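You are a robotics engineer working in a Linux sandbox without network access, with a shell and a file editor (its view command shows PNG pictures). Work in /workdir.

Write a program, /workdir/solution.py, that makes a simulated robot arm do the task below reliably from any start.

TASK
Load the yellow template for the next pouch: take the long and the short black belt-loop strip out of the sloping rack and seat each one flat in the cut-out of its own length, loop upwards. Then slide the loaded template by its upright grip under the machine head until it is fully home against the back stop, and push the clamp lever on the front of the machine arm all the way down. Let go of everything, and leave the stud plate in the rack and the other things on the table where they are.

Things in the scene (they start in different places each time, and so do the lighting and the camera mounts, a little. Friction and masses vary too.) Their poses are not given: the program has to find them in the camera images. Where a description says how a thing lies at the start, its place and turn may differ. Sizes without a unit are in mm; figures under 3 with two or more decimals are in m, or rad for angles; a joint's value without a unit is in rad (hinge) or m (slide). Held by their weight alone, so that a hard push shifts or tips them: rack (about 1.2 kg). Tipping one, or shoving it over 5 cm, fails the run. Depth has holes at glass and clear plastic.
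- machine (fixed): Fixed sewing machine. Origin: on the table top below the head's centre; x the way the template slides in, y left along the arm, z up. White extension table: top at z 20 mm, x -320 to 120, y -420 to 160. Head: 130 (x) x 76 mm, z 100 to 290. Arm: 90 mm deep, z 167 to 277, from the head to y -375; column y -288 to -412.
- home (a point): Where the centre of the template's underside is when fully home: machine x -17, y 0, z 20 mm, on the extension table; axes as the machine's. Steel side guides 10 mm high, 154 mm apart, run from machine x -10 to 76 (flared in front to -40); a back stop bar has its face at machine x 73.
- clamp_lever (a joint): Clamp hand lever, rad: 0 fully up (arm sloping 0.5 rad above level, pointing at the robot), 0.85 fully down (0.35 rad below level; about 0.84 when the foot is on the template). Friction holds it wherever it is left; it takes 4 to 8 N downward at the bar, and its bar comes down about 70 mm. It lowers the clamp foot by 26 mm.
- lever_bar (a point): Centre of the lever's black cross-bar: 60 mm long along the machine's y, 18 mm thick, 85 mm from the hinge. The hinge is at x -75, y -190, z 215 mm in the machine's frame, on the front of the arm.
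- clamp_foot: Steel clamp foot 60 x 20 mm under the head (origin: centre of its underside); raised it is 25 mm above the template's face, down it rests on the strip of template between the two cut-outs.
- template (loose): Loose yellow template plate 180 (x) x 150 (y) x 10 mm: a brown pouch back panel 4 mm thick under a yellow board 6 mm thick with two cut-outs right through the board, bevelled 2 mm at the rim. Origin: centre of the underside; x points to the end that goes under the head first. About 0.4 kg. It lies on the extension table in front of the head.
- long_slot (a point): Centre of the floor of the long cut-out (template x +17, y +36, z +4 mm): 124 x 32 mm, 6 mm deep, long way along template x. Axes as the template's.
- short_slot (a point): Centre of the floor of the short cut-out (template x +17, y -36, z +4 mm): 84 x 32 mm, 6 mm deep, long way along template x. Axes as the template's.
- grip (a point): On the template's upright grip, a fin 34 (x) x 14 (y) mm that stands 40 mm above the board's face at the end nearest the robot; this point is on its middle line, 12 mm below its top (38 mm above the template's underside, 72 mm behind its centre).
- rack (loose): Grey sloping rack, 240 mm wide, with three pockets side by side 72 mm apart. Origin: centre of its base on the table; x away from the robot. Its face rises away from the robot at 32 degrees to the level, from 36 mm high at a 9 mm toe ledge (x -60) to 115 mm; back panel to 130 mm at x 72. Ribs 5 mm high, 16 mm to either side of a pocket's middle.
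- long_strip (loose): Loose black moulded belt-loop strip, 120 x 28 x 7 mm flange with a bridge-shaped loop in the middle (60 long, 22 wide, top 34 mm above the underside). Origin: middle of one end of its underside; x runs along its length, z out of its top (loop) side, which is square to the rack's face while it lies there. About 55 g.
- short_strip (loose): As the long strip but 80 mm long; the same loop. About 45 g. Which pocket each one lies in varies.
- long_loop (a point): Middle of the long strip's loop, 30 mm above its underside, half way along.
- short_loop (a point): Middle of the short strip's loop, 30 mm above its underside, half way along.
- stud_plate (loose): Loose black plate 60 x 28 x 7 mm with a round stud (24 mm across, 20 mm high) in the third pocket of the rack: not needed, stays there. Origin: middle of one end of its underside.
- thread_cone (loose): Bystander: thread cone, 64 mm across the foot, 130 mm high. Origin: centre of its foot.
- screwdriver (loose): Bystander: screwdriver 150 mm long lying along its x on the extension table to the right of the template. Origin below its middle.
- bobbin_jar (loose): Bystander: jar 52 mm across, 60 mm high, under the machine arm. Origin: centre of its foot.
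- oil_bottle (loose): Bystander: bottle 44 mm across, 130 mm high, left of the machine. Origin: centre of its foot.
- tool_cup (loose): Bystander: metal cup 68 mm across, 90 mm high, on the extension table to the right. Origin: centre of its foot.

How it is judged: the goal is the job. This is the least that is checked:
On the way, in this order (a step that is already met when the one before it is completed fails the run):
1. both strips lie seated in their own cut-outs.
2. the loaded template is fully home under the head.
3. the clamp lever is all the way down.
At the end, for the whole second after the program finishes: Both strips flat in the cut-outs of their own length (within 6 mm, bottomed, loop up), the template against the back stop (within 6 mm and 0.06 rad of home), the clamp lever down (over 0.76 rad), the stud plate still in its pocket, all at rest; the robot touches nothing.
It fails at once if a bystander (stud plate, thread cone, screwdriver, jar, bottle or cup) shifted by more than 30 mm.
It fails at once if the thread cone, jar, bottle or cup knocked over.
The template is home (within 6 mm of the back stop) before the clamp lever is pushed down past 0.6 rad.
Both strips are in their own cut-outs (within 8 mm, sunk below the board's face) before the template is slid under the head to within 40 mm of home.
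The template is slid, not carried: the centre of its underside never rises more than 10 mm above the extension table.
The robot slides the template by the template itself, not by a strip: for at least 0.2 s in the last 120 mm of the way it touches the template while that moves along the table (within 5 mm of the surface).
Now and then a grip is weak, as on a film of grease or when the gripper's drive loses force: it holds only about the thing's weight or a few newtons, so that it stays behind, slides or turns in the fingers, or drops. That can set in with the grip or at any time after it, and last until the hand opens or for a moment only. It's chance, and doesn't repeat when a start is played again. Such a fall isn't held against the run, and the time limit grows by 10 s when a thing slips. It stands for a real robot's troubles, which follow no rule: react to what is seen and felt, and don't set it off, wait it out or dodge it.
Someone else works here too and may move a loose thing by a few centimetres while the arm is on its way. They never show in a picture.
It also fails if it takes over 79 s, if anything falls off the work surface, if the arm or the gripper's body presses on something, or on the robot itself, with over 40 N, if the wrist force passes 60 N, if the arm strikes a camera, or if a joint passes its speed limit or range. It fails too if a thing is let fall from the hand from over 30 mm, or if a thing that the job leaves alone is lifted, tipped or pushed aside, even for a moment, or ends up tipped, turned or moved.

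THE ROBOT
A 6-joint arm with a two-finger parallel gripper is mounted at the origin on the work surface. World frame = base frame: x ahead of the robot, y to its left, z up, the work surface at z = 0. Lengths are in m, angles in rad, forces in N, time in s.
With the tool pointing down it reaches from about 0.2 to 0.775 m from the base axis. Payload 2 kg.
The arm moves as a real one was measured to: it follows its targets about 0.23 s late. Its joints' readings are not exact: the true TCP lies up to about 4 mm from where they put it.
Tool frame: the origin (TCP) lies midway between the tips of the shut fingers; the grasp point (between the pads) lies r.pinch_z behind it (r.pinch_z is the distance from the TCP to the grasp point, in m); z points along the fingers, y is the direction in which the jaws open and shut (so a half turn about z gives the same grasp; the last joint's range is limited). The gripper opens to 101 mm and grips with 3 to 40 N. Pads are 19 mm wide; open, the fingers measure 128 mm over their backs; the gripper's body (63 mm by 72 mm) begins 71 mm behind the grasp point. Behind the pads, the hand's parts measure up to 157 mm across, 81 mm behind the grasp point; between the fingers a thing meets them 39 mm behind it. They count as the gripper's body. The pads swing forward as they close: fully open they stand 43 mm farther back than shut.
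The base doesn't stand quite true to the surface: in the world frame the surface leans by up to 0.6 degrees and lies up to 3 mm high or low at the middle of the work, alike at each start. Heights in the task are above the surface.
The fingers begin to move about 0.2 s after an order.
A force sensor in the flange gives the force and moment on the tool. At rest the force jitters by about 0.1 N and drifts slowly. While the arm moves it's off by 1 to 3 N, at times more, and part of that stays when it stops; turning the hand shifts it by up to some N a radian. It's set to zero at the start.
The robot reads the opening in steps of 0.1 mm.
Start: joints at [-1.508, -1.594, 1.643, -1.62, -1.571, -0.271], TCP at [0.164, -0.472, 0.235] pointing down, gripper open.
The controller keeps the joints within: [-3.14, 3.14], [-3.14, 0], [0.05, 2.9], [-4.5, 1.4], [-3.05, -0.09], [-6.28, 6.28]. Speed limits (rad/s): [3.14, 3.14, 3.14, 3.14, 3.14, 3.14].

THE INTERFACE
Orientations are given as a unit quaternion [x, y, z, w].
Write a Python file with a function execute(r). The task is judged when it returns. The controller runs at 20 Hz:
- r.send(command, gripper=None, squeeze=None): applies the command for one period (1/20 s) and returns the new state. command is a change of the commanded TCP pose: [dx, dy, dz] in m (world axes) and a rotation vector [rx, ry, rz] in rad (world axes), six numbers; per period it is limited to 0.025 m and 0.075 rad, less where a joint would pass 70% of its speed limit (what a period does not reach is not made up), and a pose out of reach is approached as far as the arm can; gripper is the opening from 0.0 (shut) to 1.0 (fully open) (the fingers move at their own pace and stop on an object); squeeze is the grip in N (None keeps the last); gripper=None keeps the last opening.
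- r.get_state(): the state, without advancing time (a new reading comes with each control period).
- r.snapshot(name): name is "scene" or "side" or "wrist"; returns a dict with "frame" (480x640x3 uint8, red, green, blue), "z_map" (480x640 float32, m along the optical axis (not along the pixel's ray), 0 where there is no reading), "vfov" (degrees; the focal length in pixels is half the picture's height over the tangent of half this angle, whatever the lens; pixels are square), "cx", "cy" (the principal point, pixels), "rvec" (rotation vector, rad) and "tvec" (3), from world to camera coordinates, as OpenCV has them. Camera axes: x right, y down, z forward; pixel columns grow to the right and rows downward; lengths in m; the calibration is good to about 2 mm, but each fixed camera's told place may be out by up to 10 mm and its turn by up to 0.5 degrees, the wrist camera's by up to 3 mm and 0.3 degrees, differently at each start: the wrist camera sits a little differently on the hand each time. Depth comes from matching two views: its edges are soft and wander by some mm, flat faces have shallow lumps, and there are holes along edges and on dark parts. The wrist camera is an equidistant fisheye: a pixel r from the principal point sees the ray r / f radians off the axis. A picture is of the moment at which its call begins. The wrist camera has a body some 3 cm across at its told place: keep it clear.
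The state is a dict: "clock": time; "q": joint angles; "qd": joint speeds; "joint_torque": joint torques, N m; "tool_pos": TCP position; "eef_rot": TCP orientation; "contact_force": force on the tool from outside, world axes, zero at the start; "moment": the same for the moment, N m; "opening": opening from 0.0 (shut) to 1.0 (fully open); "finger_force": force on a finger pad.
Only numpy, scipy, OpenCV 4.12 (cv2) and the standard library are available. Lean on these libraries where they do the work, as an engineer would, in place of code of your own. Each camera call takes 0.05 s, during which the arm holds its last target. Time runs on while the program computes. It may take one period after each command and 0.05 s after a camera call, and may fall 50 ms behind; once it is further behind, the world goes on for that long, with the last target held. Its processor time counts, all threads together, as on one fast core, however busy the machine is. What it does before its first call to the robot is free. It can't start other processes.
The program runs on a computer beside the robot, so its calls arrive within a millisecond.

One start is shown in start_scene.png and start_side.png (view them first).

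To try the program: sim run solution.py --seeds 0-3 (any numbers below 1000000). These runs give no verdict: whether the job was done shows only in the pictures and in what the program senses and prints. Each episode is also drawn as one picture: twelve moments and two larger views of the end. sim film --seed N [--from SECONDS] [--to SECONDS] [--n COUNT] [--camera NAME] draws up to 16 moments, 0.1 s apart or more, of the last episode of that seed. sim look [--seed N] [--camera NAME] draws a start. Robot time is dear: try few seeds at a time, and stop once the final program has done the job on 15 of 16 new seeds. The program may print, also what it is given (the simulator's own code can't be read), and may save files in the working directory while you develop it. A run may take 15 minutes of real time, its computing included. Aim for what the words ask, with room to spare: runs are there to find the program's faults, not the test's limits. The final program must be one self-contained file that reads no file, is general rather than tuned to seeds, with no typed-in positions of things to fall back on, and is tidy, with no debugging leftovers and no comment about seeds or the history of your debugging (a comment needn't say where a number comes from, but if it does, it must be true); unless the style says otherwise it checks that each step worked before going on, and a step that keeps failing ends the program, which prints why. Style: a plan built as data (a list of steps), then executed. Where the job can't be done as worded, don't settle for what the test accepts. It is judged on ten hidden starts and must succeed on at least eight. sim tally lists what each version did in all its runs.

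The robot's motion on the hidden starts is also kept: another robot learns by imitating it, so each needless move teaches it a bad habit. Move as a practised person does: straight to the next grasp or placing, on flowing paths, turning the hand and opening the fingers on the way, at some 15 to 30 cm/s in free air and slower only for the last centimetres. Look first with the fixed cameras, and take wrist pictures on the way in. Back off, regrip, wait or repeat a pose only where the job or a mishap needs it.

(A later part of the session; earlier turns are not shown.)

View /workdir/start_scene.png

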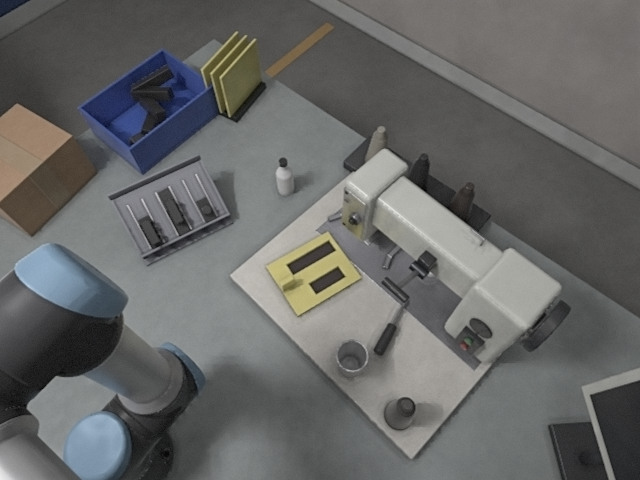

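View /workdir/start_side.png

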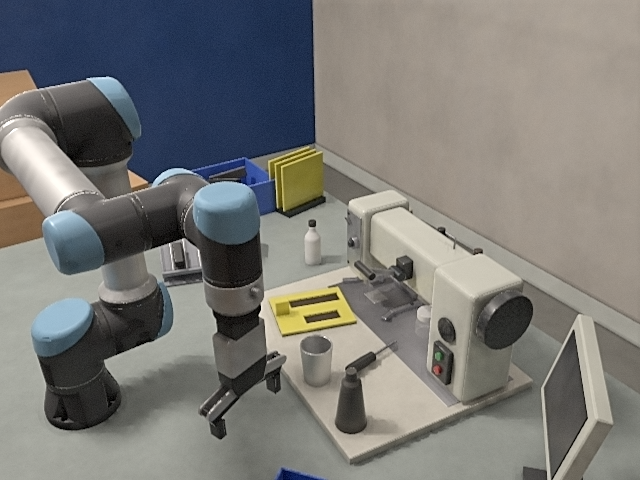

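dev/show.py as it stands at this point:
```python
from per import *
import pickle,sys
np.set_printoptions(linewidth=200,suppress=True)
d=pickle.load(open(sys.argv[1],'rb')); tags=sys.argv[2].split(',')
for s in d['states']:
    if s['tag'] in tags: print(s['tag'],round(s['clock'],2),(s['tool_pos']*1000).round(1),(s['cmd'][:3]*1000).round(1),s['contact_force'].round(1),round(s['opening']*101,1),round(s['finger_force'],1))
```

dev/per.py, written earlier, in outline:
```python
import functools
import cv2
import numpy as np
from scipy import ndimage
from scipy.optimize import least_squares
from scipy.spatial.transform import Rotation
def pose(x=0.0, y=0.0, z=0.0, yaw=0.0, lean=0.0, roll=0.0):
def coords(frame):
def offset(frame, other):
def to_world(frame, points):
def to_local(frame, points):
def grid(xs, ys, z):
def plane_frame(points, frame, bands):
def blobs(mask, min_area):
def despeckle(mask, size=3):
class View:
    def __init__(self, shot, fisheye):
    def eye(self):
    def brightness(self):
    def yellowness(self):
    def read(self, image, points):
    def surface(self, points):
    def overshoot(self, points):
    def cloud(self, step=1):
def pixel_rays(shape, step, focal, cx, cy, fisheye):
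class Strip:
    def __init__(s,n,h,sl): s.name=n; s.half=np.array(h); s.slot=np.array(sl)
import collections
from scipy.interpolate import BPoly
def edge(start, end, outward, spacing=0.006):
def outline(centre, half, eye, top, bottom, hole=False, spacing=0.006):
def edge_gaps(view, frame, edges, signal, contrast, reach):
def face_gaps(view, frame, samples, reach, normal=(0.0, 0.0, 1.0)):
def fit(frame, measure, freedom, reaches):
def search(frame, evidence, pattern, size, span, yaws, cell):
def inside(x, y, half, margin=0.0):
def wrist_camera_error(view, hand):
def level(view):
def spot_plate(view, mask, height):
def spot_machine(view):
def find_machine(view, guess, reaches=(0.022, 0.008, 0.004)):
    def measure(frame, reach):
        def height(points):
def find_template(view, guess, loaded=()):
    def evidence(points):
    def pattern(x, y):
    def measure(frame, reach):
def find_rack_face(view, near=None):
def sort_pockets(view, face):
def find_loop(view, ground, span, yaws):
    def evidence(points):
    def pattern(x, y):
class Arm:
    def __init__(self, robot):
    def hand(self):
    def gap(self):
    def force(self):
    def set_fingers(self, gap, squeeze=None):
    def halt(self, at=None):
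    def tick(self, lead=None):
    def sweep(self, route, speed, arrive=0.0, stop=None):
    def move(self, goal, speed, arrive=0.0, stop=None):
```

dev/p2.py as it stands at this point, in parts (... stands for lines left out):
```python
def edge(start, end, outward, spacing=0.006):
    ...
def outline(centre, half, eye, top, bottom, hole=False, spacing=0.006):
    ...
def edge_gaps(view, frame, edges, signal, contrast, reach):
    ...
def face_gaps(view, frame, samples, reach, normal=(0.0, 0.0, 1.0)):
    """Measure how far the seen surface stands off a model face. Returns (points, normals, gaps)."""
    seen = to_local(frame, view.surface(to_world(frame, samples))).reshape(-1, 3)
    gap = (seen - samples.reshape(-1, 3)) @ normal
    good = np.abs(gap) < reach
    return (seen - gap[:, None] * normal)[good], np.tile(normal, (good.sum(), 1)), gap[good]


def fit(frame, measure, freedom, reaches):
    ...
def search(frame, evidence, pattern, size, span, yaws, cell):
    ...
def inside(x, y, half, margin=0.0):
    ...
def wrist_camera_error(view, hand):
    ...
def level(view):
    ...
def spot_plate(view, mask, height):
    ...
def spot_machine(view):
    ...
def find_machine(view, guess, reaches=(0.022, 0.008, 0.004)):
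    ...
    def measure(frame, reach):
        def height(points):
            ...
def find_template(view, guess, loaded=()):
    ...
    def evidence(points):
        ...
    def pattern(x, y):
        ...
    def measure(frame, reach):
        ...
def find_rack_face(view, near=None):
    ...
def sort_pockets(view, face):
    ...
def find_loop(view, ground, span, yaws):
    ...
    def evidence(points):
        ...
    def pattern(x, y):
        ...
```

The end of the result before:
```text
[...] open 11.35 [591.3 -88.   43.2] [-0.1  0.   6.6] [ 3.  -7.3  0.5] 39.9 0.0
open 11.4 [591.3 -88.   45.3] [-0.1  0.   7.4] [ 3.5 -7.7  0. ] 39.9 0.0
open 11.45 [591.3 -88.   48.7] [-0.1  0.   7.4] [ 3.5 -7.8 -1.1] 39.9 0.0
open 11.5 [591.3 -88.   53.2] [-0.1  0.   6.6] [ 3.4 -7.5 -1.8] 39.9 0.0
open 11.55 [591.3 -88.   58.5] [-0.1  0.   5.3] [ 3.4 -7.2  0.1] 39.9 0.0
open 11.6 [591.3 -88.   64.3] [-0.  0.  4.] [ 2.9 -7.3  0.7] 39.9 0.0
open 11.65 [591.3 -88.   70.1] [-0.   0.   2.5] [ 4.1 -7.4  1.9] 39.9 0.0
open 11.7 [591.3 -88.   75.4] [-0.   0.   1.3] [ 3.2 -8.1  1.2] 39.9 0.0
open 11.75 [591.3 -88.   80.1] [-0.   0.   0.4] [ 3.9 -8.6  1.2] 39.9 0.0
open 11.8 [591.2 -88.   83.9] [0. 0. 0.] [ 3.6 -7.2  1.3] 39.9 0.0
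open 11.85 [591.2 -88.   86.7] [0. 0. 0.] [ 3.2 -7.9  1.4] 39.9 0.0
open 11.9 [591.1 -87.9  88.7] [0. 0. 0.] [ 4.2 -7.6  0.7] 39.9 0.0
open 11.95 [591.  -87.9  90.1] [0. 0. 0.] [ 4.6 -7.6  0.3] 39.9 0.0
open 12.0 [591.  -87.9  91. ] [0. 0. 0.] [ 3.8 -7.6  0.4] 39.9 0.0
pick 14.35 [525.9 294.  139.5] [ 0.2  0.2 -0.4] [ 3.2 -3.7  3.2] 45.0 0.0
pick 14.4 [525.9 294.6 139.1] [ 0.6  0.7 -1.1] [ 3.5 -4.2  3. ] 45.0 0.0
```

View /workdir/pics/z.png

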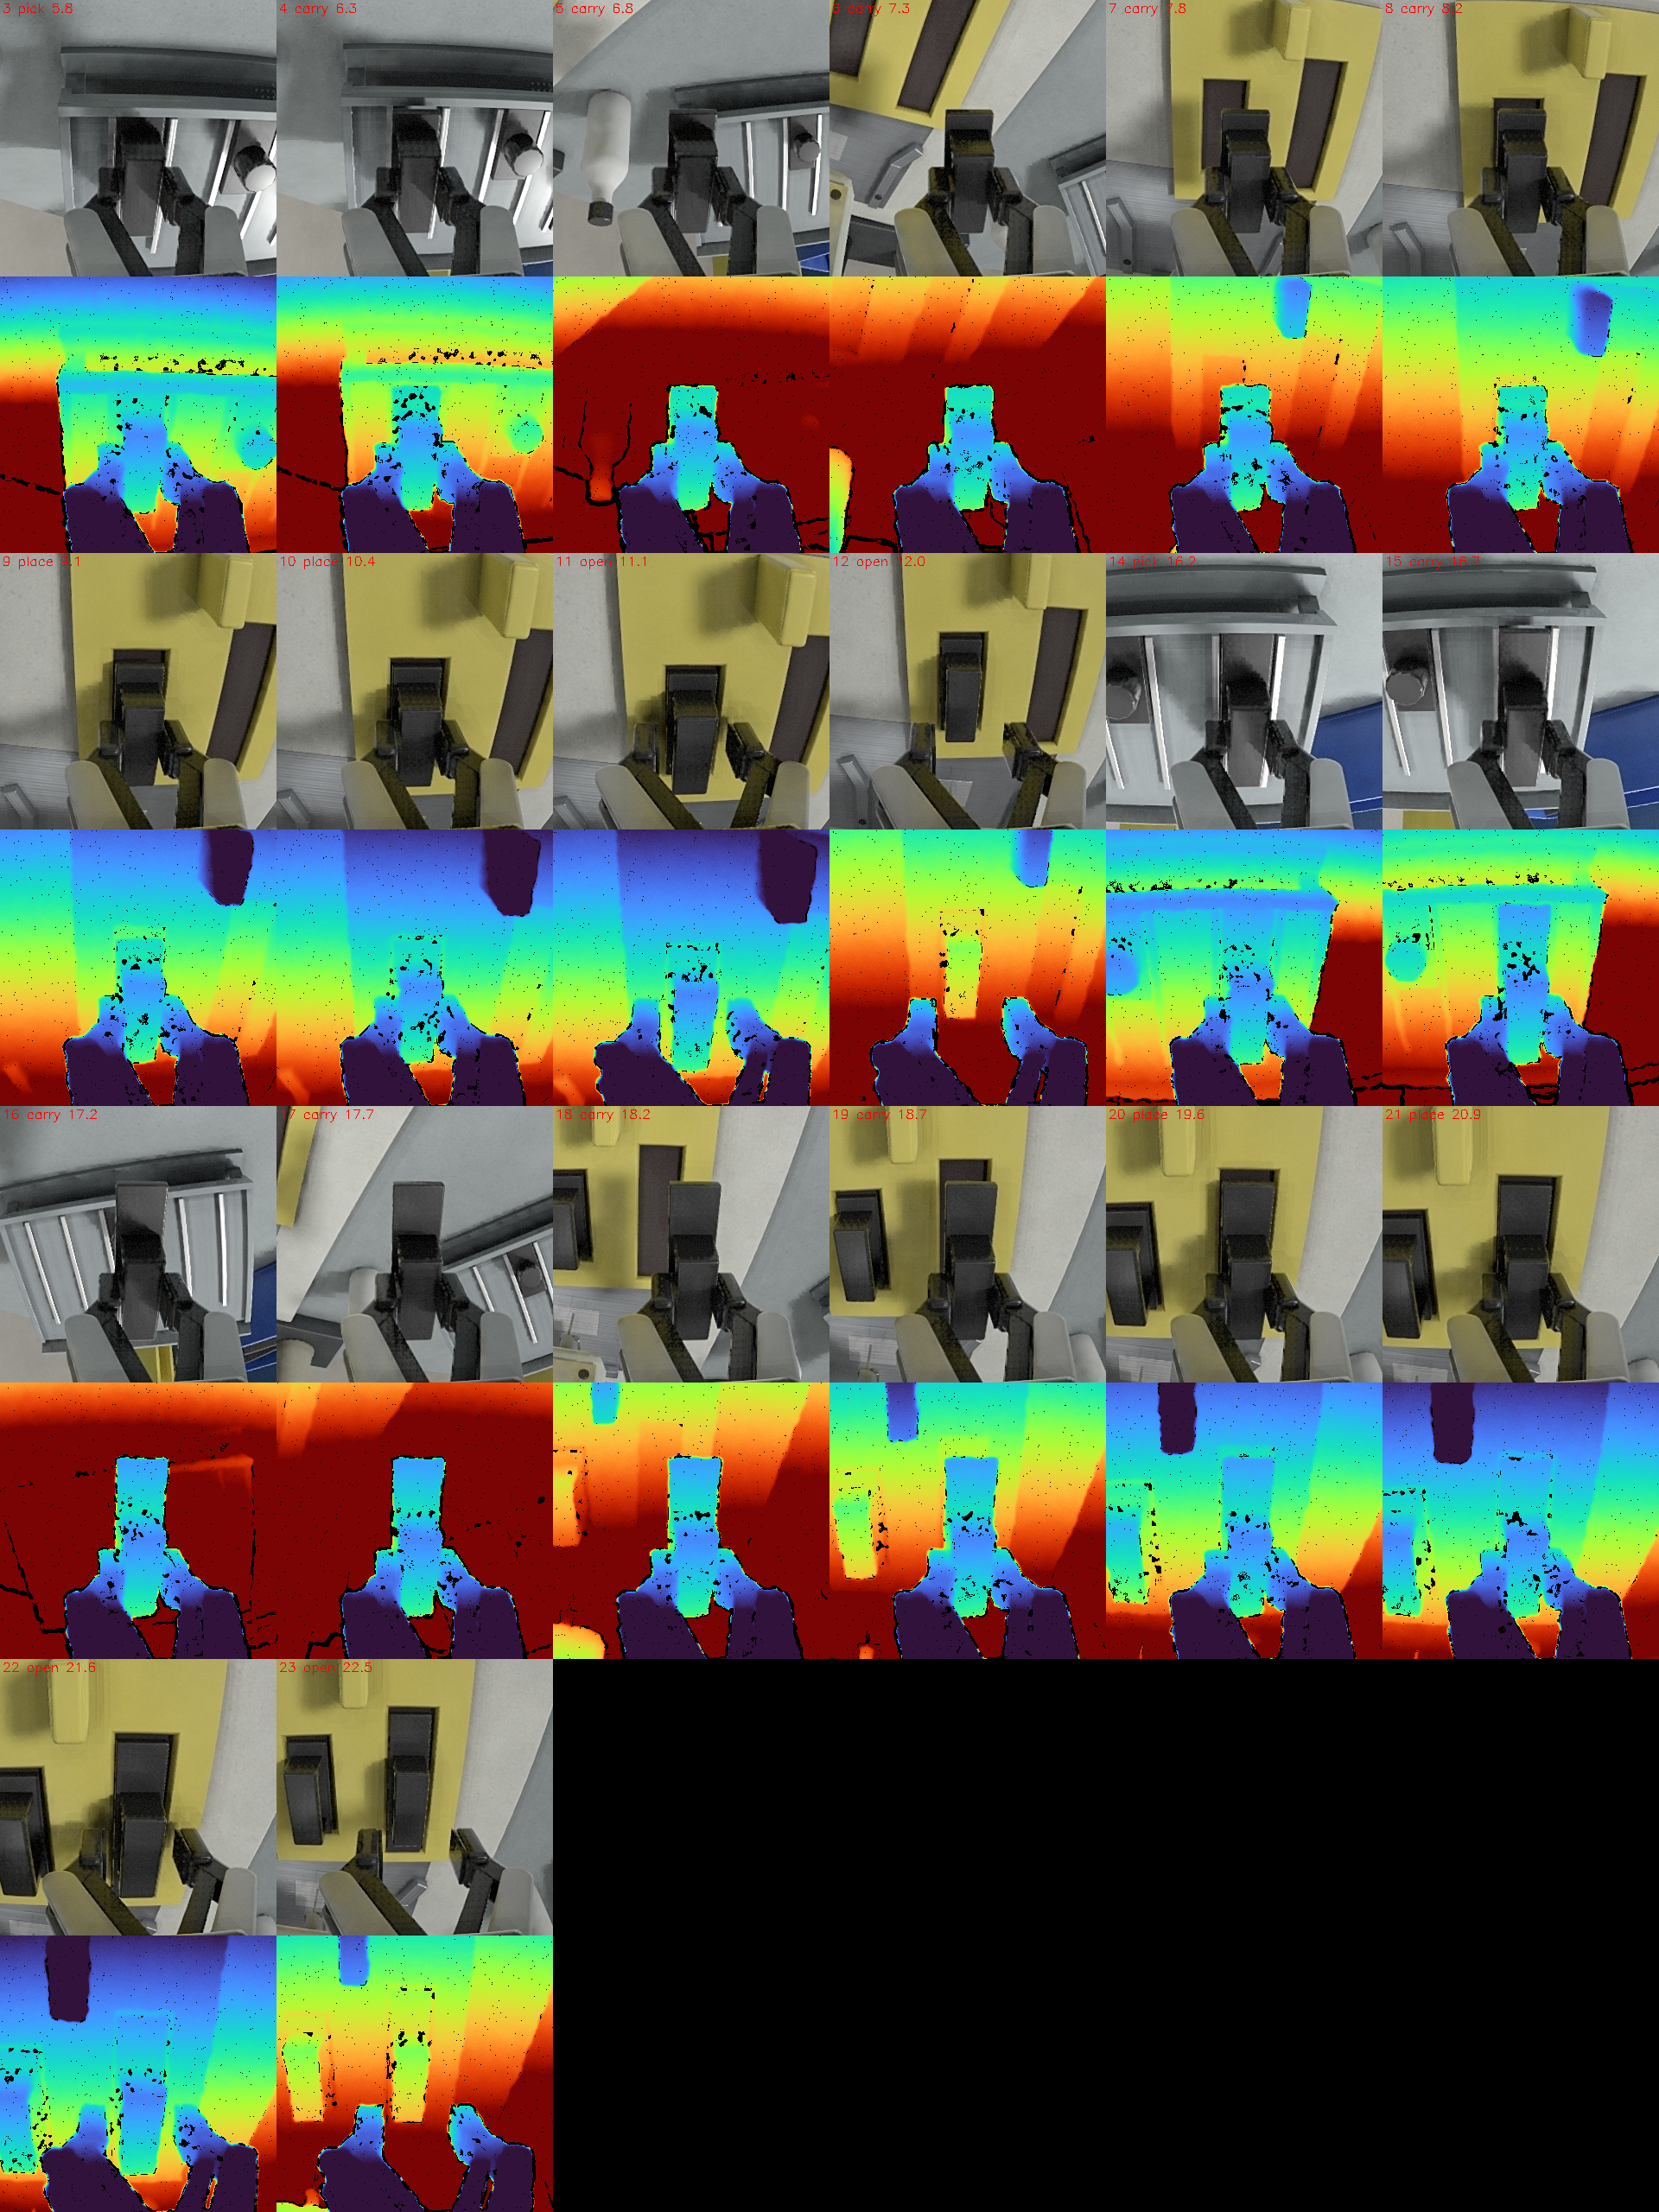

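```bash
cd /workdir; python3 dev/show.py data/x_1135.pkl carry | awk 'NR<46'; for f in 1135 2485; do python3 dev/show.py data/x_$f.pkl pick,carry,place | awk '{printf "%s ",$NF}'; echo; done;  python3 dev/show.py data/x_2485.pkl place | awk 'NR%2==0'
```

```text
carry 5.9 [661.1 230.9  72.1] [-0.2 -0.2  0.4] [ 3.  -3.7  3.4] 22.0 0.9
carry 5.95 [661.1 230.9  72.1] [-0.5 -0.7  1.3] [ 3.4 -3.7  3.2] 22.0 0.9
carry 6.0 [661.1 230.7  72.2] [-1.  -1.4  2.5] [ 3.7 -3.4  3.3] 22.0 0.8
carry 6.05 [660.9 230.5  72.6] [-1.6 -2.6  4. ] [ 3.2 -3.6  3.1] 22.0 0.8
carry 6.1 [660.4 230.   73.6] [-2.2 -3.9  5.3] [ 3.6 -2.6  2.9] 22.0 0.8
carry 6.15 [659.7 228.8  75.3] [-2.8 -5.5  6.5] [ 3.8 -2.3  2.6] 21.0 21.9
carry 6.2 [658.6 227.   78.1] [-3.4 -7.4  7.3] [ 4.6 -1.4  3.1] 21.0 21.9
carry 6.25 [657.1 224.2  82.1] [-3.7 -9.1  7.6] [ 3.7 -1.3  3.3] 21.0 21.9
carry 6.3 [655.1 219.8  86.6] [ -3.9 -10.5   7.4] [ 2.2 -4.3  2.1] 21.0 22.0
carry 6.4 [650.3 207.9  98.2] [ -3.9 -11.5   6.8] [ 2.8 -3.7  2. ] 21.0 22.0
carry 6.45 [647.9 201.8 103.5] [ -3.8 -12.    5.9] [ 3.3 -2.6  1.9] 21.0 22.0
carry 6.5 [645.2 194.8 108.6] [ -3.7 -12.4   5.2] [ 1.7 -3.5  1.4] 21.0 22.0
carry 6.55 [642.4 186.5 113.8] [ -3.6 -12.8   4.4] [ 1.6 -4.8  1.7] 21.0 22.0
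carry 6.6 [639.4 177.1 119.1] [ -3.5 -13.    3.8] [ 2.7 -4.3  1.8] 21.0 22.0
carry 6.65 [636.3 166.7 124.1] [ -3.4 -13.2   3.1] [ 4.9 -4.   1.9] 21.0 22.0
carry 6.7 [633.1 155.5 128.8] [ -3.3 -13.4   2.6] [ 6.1 -3.9  3.8] 21.0 22.0
carry 6.75 [629.9 143.7 133. ] [ -3.2 -13.5   2. ] [ 3.7 -4.4  2.7] 21.0 22.0
carry 6.8 [626.6 131.4 136.7] [ -3.1 -13.6   1.4] [ 3.  -4.7  1.7] 21.0 22.0
carry 6.9 [620.3 106.7 142.6] [ -3.  -13.6   0.8] [ 2.6 -5.1  5.1] 21.0 22.0
carry 6.95 [617.5  96.1 144.7] [ -2.9 -13.7   0.3] [ 3.1 -4.3  3.1] 21.0 22.0
carry 7.0 [614.8  85.5 146.2] [ -2.9 -13.7  -0.4] [ 3.7 -4.   2.6] 21.0 22.0
carry 7.05 [612.2  74.3 147.3] [ -2.8 -13.7  -1. ] [ 3.8 -5.5  3.1] 21.0 22.0
carry 7.1 [609.5  62.5 147.9] [ -2.7 -13.6  -1.7] [ 4.4 -3.9  3.2] 21.0 22.0
carry 7.15 [606.9  50.1 148.1] [ -2.6 -13.5  -2.4] [ 4.8 -3.4  4. ] 21.0 22.0
carry 7.2 [604.2  37.4 147.7] [ -2.6 -13.3  -3.3] [ 3.  -5.   2.2] 21.0 22.0
carry 7.25 [601.5  24.3 146.8] [ -2.4 -12.9  -4.3] [ 3.  -4.3  0.3] 21.0 22.0
carry 7.3 [598.9  11.2 145.1] [ -2.2 -12.1  -5.2] [ 3.7 -5.4  1. ] 21.0 22.0
carry 7.4 [593.9 -14.  140.1] [ -2.  -10.9  -6. ] [ 3.5 -5.9  3. ] 21.0 22.0
carry 7.45 [591.7 -24.3 137.4] [-1.7 -9.3 -6.6] [ 3.2 -4.2  1.5] 21.0 22.0
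carry 7.5 [589.8 -34.  134.1] [-1.3 -7.5 -7. ] [ 3.5 -5.8  1.8] 21.0 22.0
carry 7.55 [587.9 -43.4 130. ] [-1.  -5.7 -7.1] [ 5.  -5.9  1. ] 21.0 22.0
carry 7.6 [586.2 -52.1 125.2] [-0.7 -4.  -6.8] [ 3.8 -6.3  0.3] 21.0 22.0
carry 7.65 [584.7 -60.1 119.6] [-0.4 -2.6 -6.2] [ 2.5 -7.7  0.8] 21.0 22.0
carry 7.7 [583.4 -67.  113.7] [-0.3 -1.5 -5.3] [ 3.5 -6.4 -0.1] 21.0 21.9
carry 7.75 [582.3 -72.7 107.6] [-0.1 -0.8 -4.2] [ 2.6 -6.9  1.3] 21.0 21.9
carry 7.8 [581.4 -77.2 101.6] [-0.1 -0.3 -2.7] [ 4.1 -6.4  0.8] 21.0 21.9
carry 7.9 [580.  -83.   91.4] [-0.  -0.1 -1.5] [ 3.6 -6.2  0.9] 21.0 21.9
carry 7.95 [579.6 -84.8  87.7] [-0.  -0.  -0.6] [ 3.2 -7.   0.7] 21.0 21.9
carry 8.0 [579.3 -86.   84.8] [-0. -0. -0.] [ 3.  -7.4  0.5] 21.0 21.9
carry 8.05 [579.2 -86.8  82.7] [0. 0. 0.] [ 3.6 -6.6 -0.2] 21.0 21.9
carry 8.1 [579.  -87.3  81.1] [0. 0. 0.] [ 3.9 -6.7  0.9] 21.0 21.9
carry 8.15 [578.9 -87.7  80. ] [0. 0. 0.] [ 3.2 -7.2  0.6] 21.0 21.9
carry 8.2 [578.9 -87.9  79.3] [0. 0. 0.] [ 3.4 -7.1  0.6] 21.0 21.9
carry 8.25 [578.9 -88.1  78.8] [0. 0. 0.] [ 3.6 -7.6  1. ] 21.0 21.9
carry 16.3 [555.6 332.1  82.9] [-0.2 -0.2  0.4] [ 0.3 -5.6  7.4] 21.4 15.0
0.0 0.0 0.0 0.0 0.0 0.0 0.0 0.0 0.0 0.0 0.0 0.0 0.0 0.0 0.0 0.0 0.0 0.0 0.0 0.0 0.0 0.0 0.0 0.0 0.0 0.0 14.6 15.0 15.0 15.1 13.3 2.4 1.1 0.9 0.9 0.9 0.9 0.9 0.9 0.8 0.8 0.8 21.9 21.9 21.9 22.0 22.0 22.0 22.0 22.0 22.0 22.0 22.0 22.0 22.0 22.0 22.0 22.0 22.0 22.0 22.0 22.0 22.0 22.0 22.0 22.0 22.0 22.0 22.0 22.0 21.9 21.9 21.9 21.9 21.9 21.9 21.9 21.9 21.9 21.9 21.9 21.9 21.9 21.9 21.9 22.0 22.0 22.0 22.0 22.0 22.0 22.0 22.0 22.0 22.0 22.0 22.0 22.0 22.0 22.0 22.0 22.0 22.0 22.0 22.2 22.3 22.3 22.4 22.0 22.0 22.4 21.0 20.3 19.6 19.0 18.5 18.6 18.8 18.6 18.7 18.8 18.5 0.0 0.0 0.0 0.0 0.0 0.0 0.0 0.0 0.0 0.0 0.0 0.0 0.0 0.0 0.0 0.0 0.0 0.0 0.0 0.0 0.0 0.0 0.0 0.0 0.0 0.0 0.0 14.8 14.9 15.0 15.0 15.0 15.0 15.0 15.0 15.0 15.0 15.0 15.0 14.8 14.4 14.3 14.3 14.3 14.3 14.4 14.4 14.4 14.4 14.4 14.4 14.4 14.4 14.4 14.4 14.4 14.4 14.4 14.4 14.4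 14.4 14.4 14.4 14.4 14.4 14.4 14.4 14.4 14.4 14.4 14.4 14.4 14.4 14.4 14.4 14.4 14.4 14.4 14.4 14.4 14.4 14.4 14.4 14.4 14.4 14.4 14.4 14.4 14.4 14.4 14.4 14.4 14.4 14.4 14.4 14.4 14.4 14.4 14.4 14.4 14.4 14.4 14.4 14.4 14.4 14.4 14.4 14.4 14.4 14.4 14.4 14.4 14.4 14.4 14.4 15.8 16.0 16.5 16.8 17.0 17.1 17.2 17.3 17.3 17.3 
0.0 0.0 0.0 0.0 0.0 0.0 0.0 0.0 0.0 0.0 0.0 0.0 0.0 0.0 0.0 0.0 0.0 0.0 0.0 0.0 0.0 0.0 0.0 0.0 0.0 0.0 15.1 14.6 14.6 14.6 14.7 14.7 14.7 14.7 14.7 14.7 14.7 14.7 14.4 14.0 13.9 13.8 13.8 13.8 13.9 14.0 14.0 14.0 14.0 14.0 14.0 14.0 14.0 14.0 13.9 13.9 13.9 13.9 13.9 13.9 13.9 13.9 13.9 13.9 13.9 13.9 13.9 13.9 13.9 13.9 13.9 13.9 13.9 13.9 13.9 13.9 13.9 13.9 13.9 13.9 13.9 13.9 13.9 13.9 13.9 13.9 13.9 13.9 13.9 13.9 13.9 13.9 13.9 13.9 13.9 13.9 13.9 13.9 13.9 13.9 13.9 13.9 13.9 13.9 13.9 13.9 13.9 13.9 13.9 13.9 13.9 13.9 13.9 13.9 13.9 14.3 14.4 14.5 14.6 16.4 17.4 18.2 18.4 18.3 18.4 18.6 18.2 18.5 18.7 18.5 18.6 0.0 0.0 0.0 0.0 0.0 0.0 0.0 0.0 0.0 0.0 0.0 0.0 0.0 0.0 0.0 0.0 0.0 0.0 0.0 0.0 0.0 0.0 0.0 0.0 0.0 0.3 15.4 15.7 15.7 15.8 15.8 15.8 15.8 15.8 15.8 15.8 15.8 15.8 15.6 15.1 15.0 15.0 14.9 14.9 15.1 15.1 15.1 15.1 15.1 15.1 15.1 15.1 15.1 15.1 15.1 15.1 15.1 15.1 15.1 15.1 15.1 15.1 15.1 15.1 15.1 15.1 15.1 15.1 15.1 15.1 15.1 15.1 15.1 15.1 15.1 15.1 15.1 15.1 15.1 15.1 15.1 15.1 15.1 15.1 15.1 15.1 15.1 15.1 15.1 15.1 15.1 15.1 15.1 15.1 15.1 15.1 15.1 15.1 15.1 15.1 15.1 15.1 15.1 15.1 15.1 15.1 15.1 15.1 15.1 15.1 15.1 15.1 15.1 15.2 15.4 15.5 15.1 15.3 16.7 17.3 17.5 17.8 17.9 17.9 18.2 18.3 18.1 
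place 9.03 [567.9 -85.1  76.5] [-0.1 -0.2 -1.5] [-5.7  1.7 -1.1] 21.4 13.9
place 9.12 [568.  -85.3  75.6] [-0.1 -0.5 -3.9] [-6.2  2.  -0.4] 21.4 13.9
place 9.22 [568.  -85.7  72.6] [-0.1 -0.5 -3.7] [-4.8  2.  -0.2] 21.4 13.9
place 9.32 [567.8 -86.4  67.2] [-0.  -0.2 -1.3] [-6.1  1.9 -0.6] 21.4 13.9
place 9.43 [567.5 -87.1  61.9] [0. 0. 0.] [-5.9  2.2 -1.3] 21.4 13.9
place 9.53 [567.4 -87.5  58.4] [0. 0. 0.] [-6.   1.7 -1.2] 21.4 13.9
place 9.62 [567.3 -87.7  56.7] [0. 0. 0.] [-5.6  1.6 -0.4] 21.4 13.9
place 9.78 [567.3 -87.9  55.7] [ 0.  -0.  -0.5] [-5.9  2.  -0.3] 21.4 13.9
place 9.88 [567.3 -87.9  55.3] [ 0. -0. -1.] [-5.7  2.  -0.4] 21.4 13.9
place 9.97 [567.3 -87.9  54.4] [ 0. -0. -1.] [-5.9  2.  -1. ] 21.4 13.9
place 10.07 [567.3 -87.9  52.9] [ 0. -0. -1.] [-5.3  1.7 -0.6] 21.4 13.9
place 10.18 [567.3 -88.   51.1] [ 0. -0. -1.] [-5.5  2.  -0.3] 21.4 13.9
place 10.28 [567.6 -88.   49.5] [ 0. -0. -1.] [-6.8  1.4  3.5] 21.4 14.4
place 10.38 [567.6 -88.1  47.7] [ 0.  -0.  -0.9] [-7.6  1.9  4.8] 21.4 14.6
place 10.47 [568.7 -88.4  47.1] [ 0.  -0.  -0.4] [-14.1   4.6  29.2] 21.4 17.4
place 10.57 [569.4 -88.6  46.6] [0. 0. 0.] [-16.7   5.3  36.8] 21.4 18.4
place 10.68 [569.5 -88.6  45.9] [0. 0. 0.] [-15.6   5.9  36.6] 21.4 18.4
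place 10.78 [569.6 -88.6  45.6] [0. 0. 0.] [-15.    5.4  36.7] 21.4 18.2
place 10.88 [569.7 -88.6  45.4] [0. 0. 0.] [-17.5   6.3  40.4] 21.4 18.7
place 10.97 [569.7 -88.6  45.3] [0. 0. 0.] [-17.    6.   40.4] 21.4 18.6
place 19.68 [565.6 -15.7  83.3] [ 0.1 -0.  -1.5] [-6.2  1.7 -0.7] 21.4 15.1
place 19.77 [565.7 -15.7  82.4] [ 0.3 -0.  -4. ] [-5.4  1.1 -1. ] 21.4 15.1
place 19.88 [566.  -15.8  79.4] [ 0.3 -0.  -4.7] [-5.3  1.7 -0.7] 21.4 15.1
place 19.98 [566.4 -15.9  73.4] [ 0.2 -0.  -2.9] [-6.3  1.5 -0.6] 21.4 15.1
place 20.07 [566.7 -15.9  66.4] [ 0.  -0.  -0.7] [-6.7  1.7 -0.9] 21.4 15.1
place 20.18 [567.  -15.9  61. ] [0. 0. 0.] [-5.9  2.2 -0.4] 21.4 15.1
place 20.27 [567.1 -15.9  57.8] [0. 0. 0.] [-5.6  2.3 -1.2] 21.4 15.1
place 20.38 [567.2 -16.   56.4] [0. 0. 0.] [-5.6  1.5 -1.1] 21.4 15.1
place 20.52 [567.3 -16.   55.6] [ 0.  -0.  -0.5] [-5.4  1.9 -1. ] 21.4 15.1
place 20.62 [567.4 -16.   55.1] [ 0. -0. -1.] [-5.7  1.1 -1.2] 21.4 15.1
place 20.73 [567.4 -16.   54.2] [ 0. -0. -1.] [-5.8  1.1 -0.6] 21.4 15.1
place 20.82 [567.4 -16.   52.8] [ 0. -0. -1.] [-5.8  1.5 -0.6] 21.4 15.1
place 20.93 [567.4 -16.   51. ] [ 0. -0. -1.] [-5.7  1.3 -1. ] 21.4 15.1
place 21.02 [567.4 -16.   49.1] [ 0. -0. -1.] [-5.4  1.8 -0.9] 21.4 15.1
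place 21.12 [567.5 -16.   47.2] [ 0.  -0.  -0.9] [-7.6  1.7  1.9] 21.4 15.4
place 21.23 [567.8 -16.1  45.7] [ 0.  -0.  -0.4] [-6.4  1.2 -2. ] 21.4 15.1
place 21.32 [567.9 -16.1  44.2] [0. 0. 0.] [-9.9  3.1 13.1] 21.4 16.7
place 21.43 [568.4 -16.1  44. ] [0. 0. 0.] [-12.    3.7  20.3] 21.4 17.5
place 21.52 [568.7 -16.2  43.9] [0. 0. 0.] [-13.3   4.1  23.3] 21.4 17.9
place 21.62 [568.8 -16.2  43.9] [0. 0. 0.] [-14.7   4.1  25.2] 21.4 18.2
place 21.73 [568.9 -16.2  43.9] [0. 0. 0.] [-13.7   3.6  25. ] 21.4 18.1
```

```bash
cd /workdir; cat > dev/p4.py <<'E'


@functools.lru_cache
def strip_model(strip):
    """A strip as four blocks: their corners, face samples (point, normal), edge samples (point, two normals)."""
    blocks = np.array([[(-strip.half[0], -strip.half[1], 0), (*strip.half, FLANGE_TOP)],
                       [(-LOOP_HALF[0], -LOOP_HALF[1], LOOP_TOP - LOOP_WALL), (*LOOP_HALF, LOOP_TOP)],
                       [(-LOOP_HALF[0], -LOOP_HALF[1], FLANGE_TOP), (LOOP_WALL - LOOP_HALF[0], LOOP_HALF[1], LOOP_TOP)],
                       [(LOOP_HALF[0] - LOOP_WALL, -LOOP_HALF[1], FLANGE_TOP), (*LOOP_HALF, LOOP_TOP)]])
    faces, edges = [], []
    for low, high in blocks:
        for sides in itertools.product((-1, 0, 1), repeat=3):
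            normals = [side * axis for side, axis in zip(sides, np.eye(3)) if side]
            if len(normals) in (1, 2):
                ticks = [[b if side > 0 else a] if side else np.linspace(a + 0.004, b - 0.004, max(int((b - a) / 0.004) - 1, 1))
                         for side, a, b in zip(sides, low, high)]
                (faces if len(normals) == 1 else edges).extend([point, *normals] for point in itertools.product(*ticks))
    return blocks, np.array(faces), np.array(edges)


def depth_of_blocks(blocks, eye, points):
    """Like View.overshoot, for a model: how far beyond each point its line of sight meets a block."""
    distance = np.linalg.norm(points - eye, axis=1)
    crossings = (blocks[:, :, None] - eye) / ((points - eye) / distance[:, None] + 1e-12)
    enter, leave = crossings.min(axis=1).max(axis=2), crossings.max(axis=1).min(axis=2)
    return np.where(enter < leave, enter, np.inf).min(axis=0) - distance


def strip_in_sight(strip, eye):
    """The face samples and the silhouette samples of a strip that an eye in its frame can see."""
    blocks, faces, edges = strip_model(strip)
    sight = faces[:, 0] - eye
    facing = -(sight * faces[:, 1]).sum(axis=1) > 0.4 * np.linalg.norm(sight, axis=1)
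    faces = faces[facing]
    faces = faces[depth_of_blocks(blocks, eye, faces[:, 0]) > -0.001]
    edges = edges[np.einsum("nk,njk->nj", edges[:, 0] - eye, edges[:, 1:]).prod(axis=1) < 0]
    point, along = edges[:, 0], np.cross(edges[:, 1], edges[:, 2])
    outward = np.cross(point - eye, along)
    outward /= np.linalg.norm(outward, axis=1, keepdims=True)
    outward *= np.sign((outward * (edges[:, 1] + edges[:, 2])).sum(axis=1, keepdims=True))
    clear = depth_of_blocks(blocks, eye, point + 0.001 * outward) > 0.015
    return faces, np.stack([point, outward, along], axis=1)[clear]


def fit_strip(view, strip, guess, freedom, reaches=(0.006, 0.003, 0.002), mode=3):
    """Fit a strip's faces and outline. Returns its frame and the share of its faces that agree."""
    def nearness(points):
        return -np.nan_to_num(view.overshoot(points), nan=0.015).clip(0, 0.03)

    def darkness(points):
        return -view.read(view.brightness, points)

    def measure(frame, reach):
        faces, edges = strip_in_sight(strip, to_local(frame, view.eye))
        g=[face_gaps(view, frame, faces[:, None, 0], 1.5 * reach, faces[:, 1])]
        if mode&1: g+=[edge_gaps(view, frame, edges, nearness, 0.004, reach)]
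        if mode&2: g+=[edge_gaps(view, frame, edges, darkness, 25, reach)]
        return g

    frame, _ = fit(guess, measure, freedom, reaches)
    return frame, strip_match(view, strip, frame[None])[0]


def strip_match(view, strip, frames):
    """How well depth bears out a strip at each of some frames that are seen from about the same side."""
    faces, edges = strip_in_sight(strip, to_local(frames[len(frames) // 2], view.eye))
    def overshoot(points):
        return view.overshoot(points @ frames[:, :3, :3].transpose(0, 2, 1) + frames[:, None, :3, 3])
    on, beside = overshoot(faces[:, 0]), overshoot(edges[:, 0] + 0.005 * edges[:, 1])
    return (np.abs(on) < 0.004).mean(axis=1) - (on > 0.008).mean(axis=1) - (np.abs(beside) < 0.003).mean(axis=1)
E
python3 - <<'E'
s=open('dev/p2.py').read()
s=s.replace('''    gap = (seen - samples.reshape(-1, 3)) @ normal
    good = np.abs(gap) < reach
    return (seen - gap[:, None] * normal)[good], np.tile(normal, (good.sum(), 1)), gap[good]''','''    normal = np.broadcast_to(normal, seen.shape)
    gap = ((seen - samples.reshape(-1, 3)) * normal).sum(axis=1)
    good = np.abs(gap) < reach
    return (seen - gap[:, None] * normal)[good], normal[good], gap[good]''')
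open('dev/p2.py','w').write(s)
E
echo "import itertools; FLANGE_TOP=.007; LOOP_WALL=.007" >> dev/p0.py
cat dev/p1.py dev/p0.py dev/p2.py dev/p4.py dev/p3.py > dev/per.py
cat > dev/t4.py <<'E'
from per import *
import pickle,time
np.set_printoptions(linewidth=200,suppress=True)
def hand(st):
    H=np.eye(4); H[:3,:3]=Rotation.from_quat(st['eef_rot']).as_matrix()@np.diag([-1,1,-1]); H[:3,3]=st['tool_pos']; return H
for f in (1135,2485):
    d=pickle.load(open(f'data/x_{f}.pkl','rb')); S=d['shots']; v=View(S[1],True); H=hand(S[1]['state']); err=wrist_camera_error(v,H); mount=np.linalg.inv(H)@v.frame
    v=View(S[0],False); level(v); _,g=spot_plate(v,v.yellowness>.16*v.brightness,.03); T=find_template(v,g@pose(z=.02)); F=find_rack_face(v)
    k=-1; G=pose(z=.014,lean=.2)
    for i,s in enumerate(S[2:],2):
        v=View(s,True); H=v.frame@np.linalg.inv(mount); v.frame[:3,3]+=H[:3,:3]@err
        if s['tag']=='topick':
            k+=1; st=STRIPS[k]; F=find_rack_face(v,F); P,sc=find_loop(v,F@pose(st.half[0]),(.01,.11),[0]); Q,sc=fit_strip(v,st,P,[.005,.005,.005,.01,.01,.05]); print('rack',(offset(P,Q)*1000).round(1),round(sc,2)); continue
        o=[]
        if s['tag']=='open':
            T=find_template(v,T,STRIPS[:k+1]); sl=T@pose(*st.slot,.004); Q,sc=fit_strip(v,st,sl,[.005,.005,.005,.02,.02,.03]); print('seat',(offset(sl,Q)*1000).round(1),round(sc,2)); continue
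        for mode in (1,2,3):
            t0=time.time(); P=H@np.linalg.inv(G); Q,sc=fit_strip(v,st,P,[.005,.002,.005,.005,.1,.005],mode=mode); o+=[(offset(P,Q)*1000)[[0,1,2,4]].round(1),round(float(sc),2)]
        x=''
        if s['tag']=='place': T=find_template(v,T,STRIPS[:k]); x=(offset(T@pose(*st.slot,.004),Q)*1000).round(1)
        print(i,s['tag'],*o,round(time.time()-t0,3),(offset(hand(s['state']),H)*1000)[:3].round(1),x)
E
python3 dev/t4.py
```

```text
rack [  2.2  -1.1  -0.4  -5.6   0.6 -47.4] 0.66
3 pick [ 2.8 -0.8 -0.8  3.2] 0.71 [ 2.9 -0.6 -0.7  4.3] 0.79 [ 2.7 -0.6 -0.8  1.7] 0.77 0.013 [ 0.  0. -0.] 
4 carry [ 3.5 -1.  -3.4  6.9] 0.78 [ 3.3 -0.5 -3.4  6.5] 0.74 [ 3.4 -0.5 -3.5  5.2] 0.78 0.013 [ 0.  0. -0.] 
5 carry [ 3.5 -1.  -3.4  6.4] 0.81 [ 3.4 -0.7 -3.5  6.8] 0.81 [ 3.3 -0.3 -3.5  3.3] 0.83 0.015 [ 0.  0. -0.] 
6 carry [ 3.4 -0.9 -3.5  6.3] 0.83 [ 3.4 -0.6 -3.5  6.2] 0.82 [ 3.4 -0.5 -3.5  5. ] 0.84 0.013 [ 0. -0.  0.] 
7 carry [ 3.6 -1.3 -3.4 10.2] 0.8 [ 3.5 -0.9 -3.4  8.2] 0.8 [ 3.6 -0.9 -3.4 10.3] 0.81 0.013 [ 0. -0.  0.] 
8 carry [ 3.5 -0.9 -3.4  8.5] 0.83 [ 3.4 -1.3 -3.4  5.6] 0.83 [ 3.3 -1.  -3.5  4. ] 0.81 0.013 [-0.  0. -0.] 
9 place [ 3.5 -0.7 -3.4 11.4] 0.82 [ 3.5 -2.5 -3.5 12.4] 0.82 [ 3.4 -0.9 -3.5  6.2] 0.81 0.049 [ 0. -0. -0.] [ 2.7 -1.2  9.7 -6.7  4.8 -1.2]
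10 place [  2.7  -0.7  -2.6 -12.3] 0.72 [  2.5  -2.2  -2.6 -17.1] 0.77 [  2.4  -1.9  -2.6 -17.5] 0.73 0.05 [-0.  0.  0.] [  1.5  -2.7  -0.1 -21.8  -8.3 -38.7]
seat [ 1.2 -1.  -0.  -8.1 -5.3 16.9] 0.84
seat [  1.   -3.3  -0.  -24.7  -8.4 -59. ] 0.88
rack [  1.2  -1.5  -0.3  18.5   2.5 -37.4] 0.65
14 pick [ 1.3 -0.8 -1.1  6.5] 0.82 [ 1.3 -1.3 -1.1  3.3] 0.78 [ 1.1 -1.  -1.2  3.6] 0.8 0.013 [0. 0. 0.] 
15 carry [ 1.3 -0.9 -1.1  5.2] 0.79 [ 1.3 -0.4 -1.1  4.4] 0.8 [ 1.2 -0.8 -1.2  1.8] 0.79 0.013 [-0.  0.  0.] 
16 carry [ 1.6 -0.6 -1.1  3.2] 0.84 [ 1.4 -1.6 -1.1  3.1] 0.85 [ 1.6 -0.8 -1.1  4.9] 0.83 0.013 [-0.  0. -0.] 
17 carry [ 1.5 -1.3 -1.1  3.6] 0.87 [ 1.6 -0.7 -1.1  4.3] 0.87 [ 1.6 -0.5 -1.2  2.5] 0.88 0.014 [ 0. -0.  0.] 
18 carry [ 1.6 -0.9 -1.1  5.6] 0.83 [ 1.5 -0.9 -1.1  6.8] 0.85 [ 1.6 -0.8 -1.1  5.4] 0.85 0.012 [0. 0. 0.] 
19 carry [ 1.6 -0.7 -1.1  6.9] 0.82 [ 1.6 -1.4 -1.1  6.9] 0.83 [ 1.6 -1.  -1.1  6.8] 0.82 0.014 [0. 0. 0.] 
20 place [ 1.3 -0.9 -1.   5.9] 0.85 [ 1.4 -2.4 -1.1  4.5] 0.86 [ 1.2 -1.  -1.1  2.9] 0.86 0.045 [0. 0. 0.] [ 1.1 -1.  12.  -2.9  2.5  3.5]
21 place [ 1.1 -0.8 -1.  -4.1] 0.74 [ 0.9 -1.5 -1.  -5.9] 0.76 [ 0.9 -1.3 -1.1 -5.5] 0.75 0.048 [-0.  0. -0.] [  1.5  -1.6   0.    5.4  -1.  -17.9]
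seat [  1.1  -1.9   0.2   1.5   0.5 -28. ] 0.83
seat [  1.5  -2.1   0.1  -2.   -3.1 -33.5] 0.83
rack [  2.9   0.6  -0.7  12.1  -3.2 -12.2] 0.89
3 pick [ 4.1 -0.6 -1.7  9.3] 0.71 [ 4.1  0.3 -1.8  8.9] 0.74 [ 4.  -0.1 -1.8  6. ] 0.77 0.013 [-0.  0. -0.] 
4 carry [ 4.3 -0.7 -1.8  4.8] 0.84 [ 4.2  0.7 -1.8  6.1] 0.87 [ 4.2 -0.4 -1.8  2.2] 0.84 0.013 [ 0.  0. -0.] 
5 carry [ 4.4 -1.1 -1.7  3.6] 0.81 [ 4.2 -0.6 -1.8  5. ] 0.81 [ 4.3 -0.2 -1.8  3.7] 0.89 0.014 [0. 0. 0.] 
6 carry [ 4.4  0.1 -1.7  9.9] 0.88 [ 4.4 -0.5 -1.8 12.3] 0.89 [ 4.4 -0.3 -1.8  8.8] 0.9 0.014 [ 0. -0.  0.] 
7 carry [ 4.4 -0.5 -1.7 11.1] 0.85 [ 4.3 -0.5 -1.8  9. ] 0.85 [ 4.5 -0.3 -1.7 12.7] 0.85 0.014 [ 0.  0. -0.] 
8 carry [ 4.4 -0.8 -1.9  8.1] 0.84 [ 4.3 -1.  -1.9  7.6] 0.83 [ 4.4 -0.5 -1.9  7.6] 0.9 0.012 [ 0.  0. -0.] 
9 carry [ 4.4 -0.9 -1.9  4.4] 0.84 [ 4.4 -0.9 -1.9  5.4] 0.84 [ 4.3 -0.7 -1.9  3.5] 0.86 0.013 [-0.  0. -0.] 
10 place [ 4.3 -0.7 -1.8  3.6] 0.86 [ 4.3 -0.3 -1.9  2.1] 0.86 [ 4.2 -0.6 -1.9  1.6] 0.86 0.047 [-0. -0.  0.] [ 4.2 -0.4 11.5 -0.4 -0.2  9.6]
11 place [ 5.5 -0.6  0.5 67.3] 0.8 [ 5.5 -1.2  0.4 68.3] 0.81 [ 5.4 -0.8  0.4 64.7] 0.78 0.048 [-0.  0. -0.] [ 6.4 -1.3  3.  -5.6 73.6 -6.8]
seat [  5.9  -1.9   3.3  -6.8  76.5 -31.4] 0.91
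seat [  5.2  -2.7   3.4  -9.7  75.8 -63.8] 0.82
rack [ 0.9  1.2 -0.5  5.5  1.9  8.2] 0.9
15 pick [ 1.6 -0.8 -1.3  1. ] 0.69 [ 1.7  0.5 -1.3 -1.8] 0.83 [ 1.4  0.3 -1.3 -2.1] 0.81 0.016 [ 0.  0. -0.] 
16 carry [ 1.8 -0.6 -1.3 -0.9] 0.89 [ 1.7  0.1 -1.3 -1.2] 0.88 [ 1.7 -0.3 -1.3 -2.4] 0.96 0.017 [0. 0. 0.] 
17 carry [ 1.8 -1.1 -1.3 -2.3] 0.87 [ 1.7 -1.1 -1.3  0.6] 0.89 [ 1.7 -1.1 -1.4 -2.9] 0.87 0.014 [ 0.  0. -0.] 
18 carry [ 1.8 -0.6 -1.2 -1.6] 0.93 [ 1.8 -0.3 -1.3 -2.2] 0.93 [ 1.8 -0.3 -1.4 -5.3] 0.94 0.016 [0. 0. 0.] 
19 carry [ 1.7 -1.1 -1.3 -2. ] 0.88 [ 1.8 -0.3 -1.4 -3.7] 0.95 [ 1.8 -0.2 -1.3 -2.8] 0.95 0.014 [-0.  0.  0.] 
20 carry [ 1.8 -0.5 -1.3  1.2] 0.87 [ 1.6 -1.1 -1.4  0.1] 0.88 [ 1.6 -0.8 -1.4 -1.8] 0.89 0.014 [-0.  0. -0.] 
21 place [ 1.8 -0.4 -1.3  1.4] 0.94 [ 1.7 -0.1 -1.4 -2. ] 0.88 [ 1.7 -0.4 -1.4 -0.4] 0.94 0.045 [0. 0. 0.] [ 1.6 -0.4 11.9 -7.3 -0.7 18. ]
22 place [  1.2  -0.8  -1.1 -10. ] 0.79 [ 1.3 -1.4 -1.  -6.8] 0.82 [  1.   -1.1  -1.1 -10.6] 0.78 0.032 [-0.  0. -0.] [ 1.2 -1.2  0.   5.5 -4.4 -8.7]
seat [  1.   -2.1   0.   -6.8  -5.9 -47.4] 0.86
seat [  1.3  -2.6   0.1 -10.   -3.6 -63.8] 0.9
```

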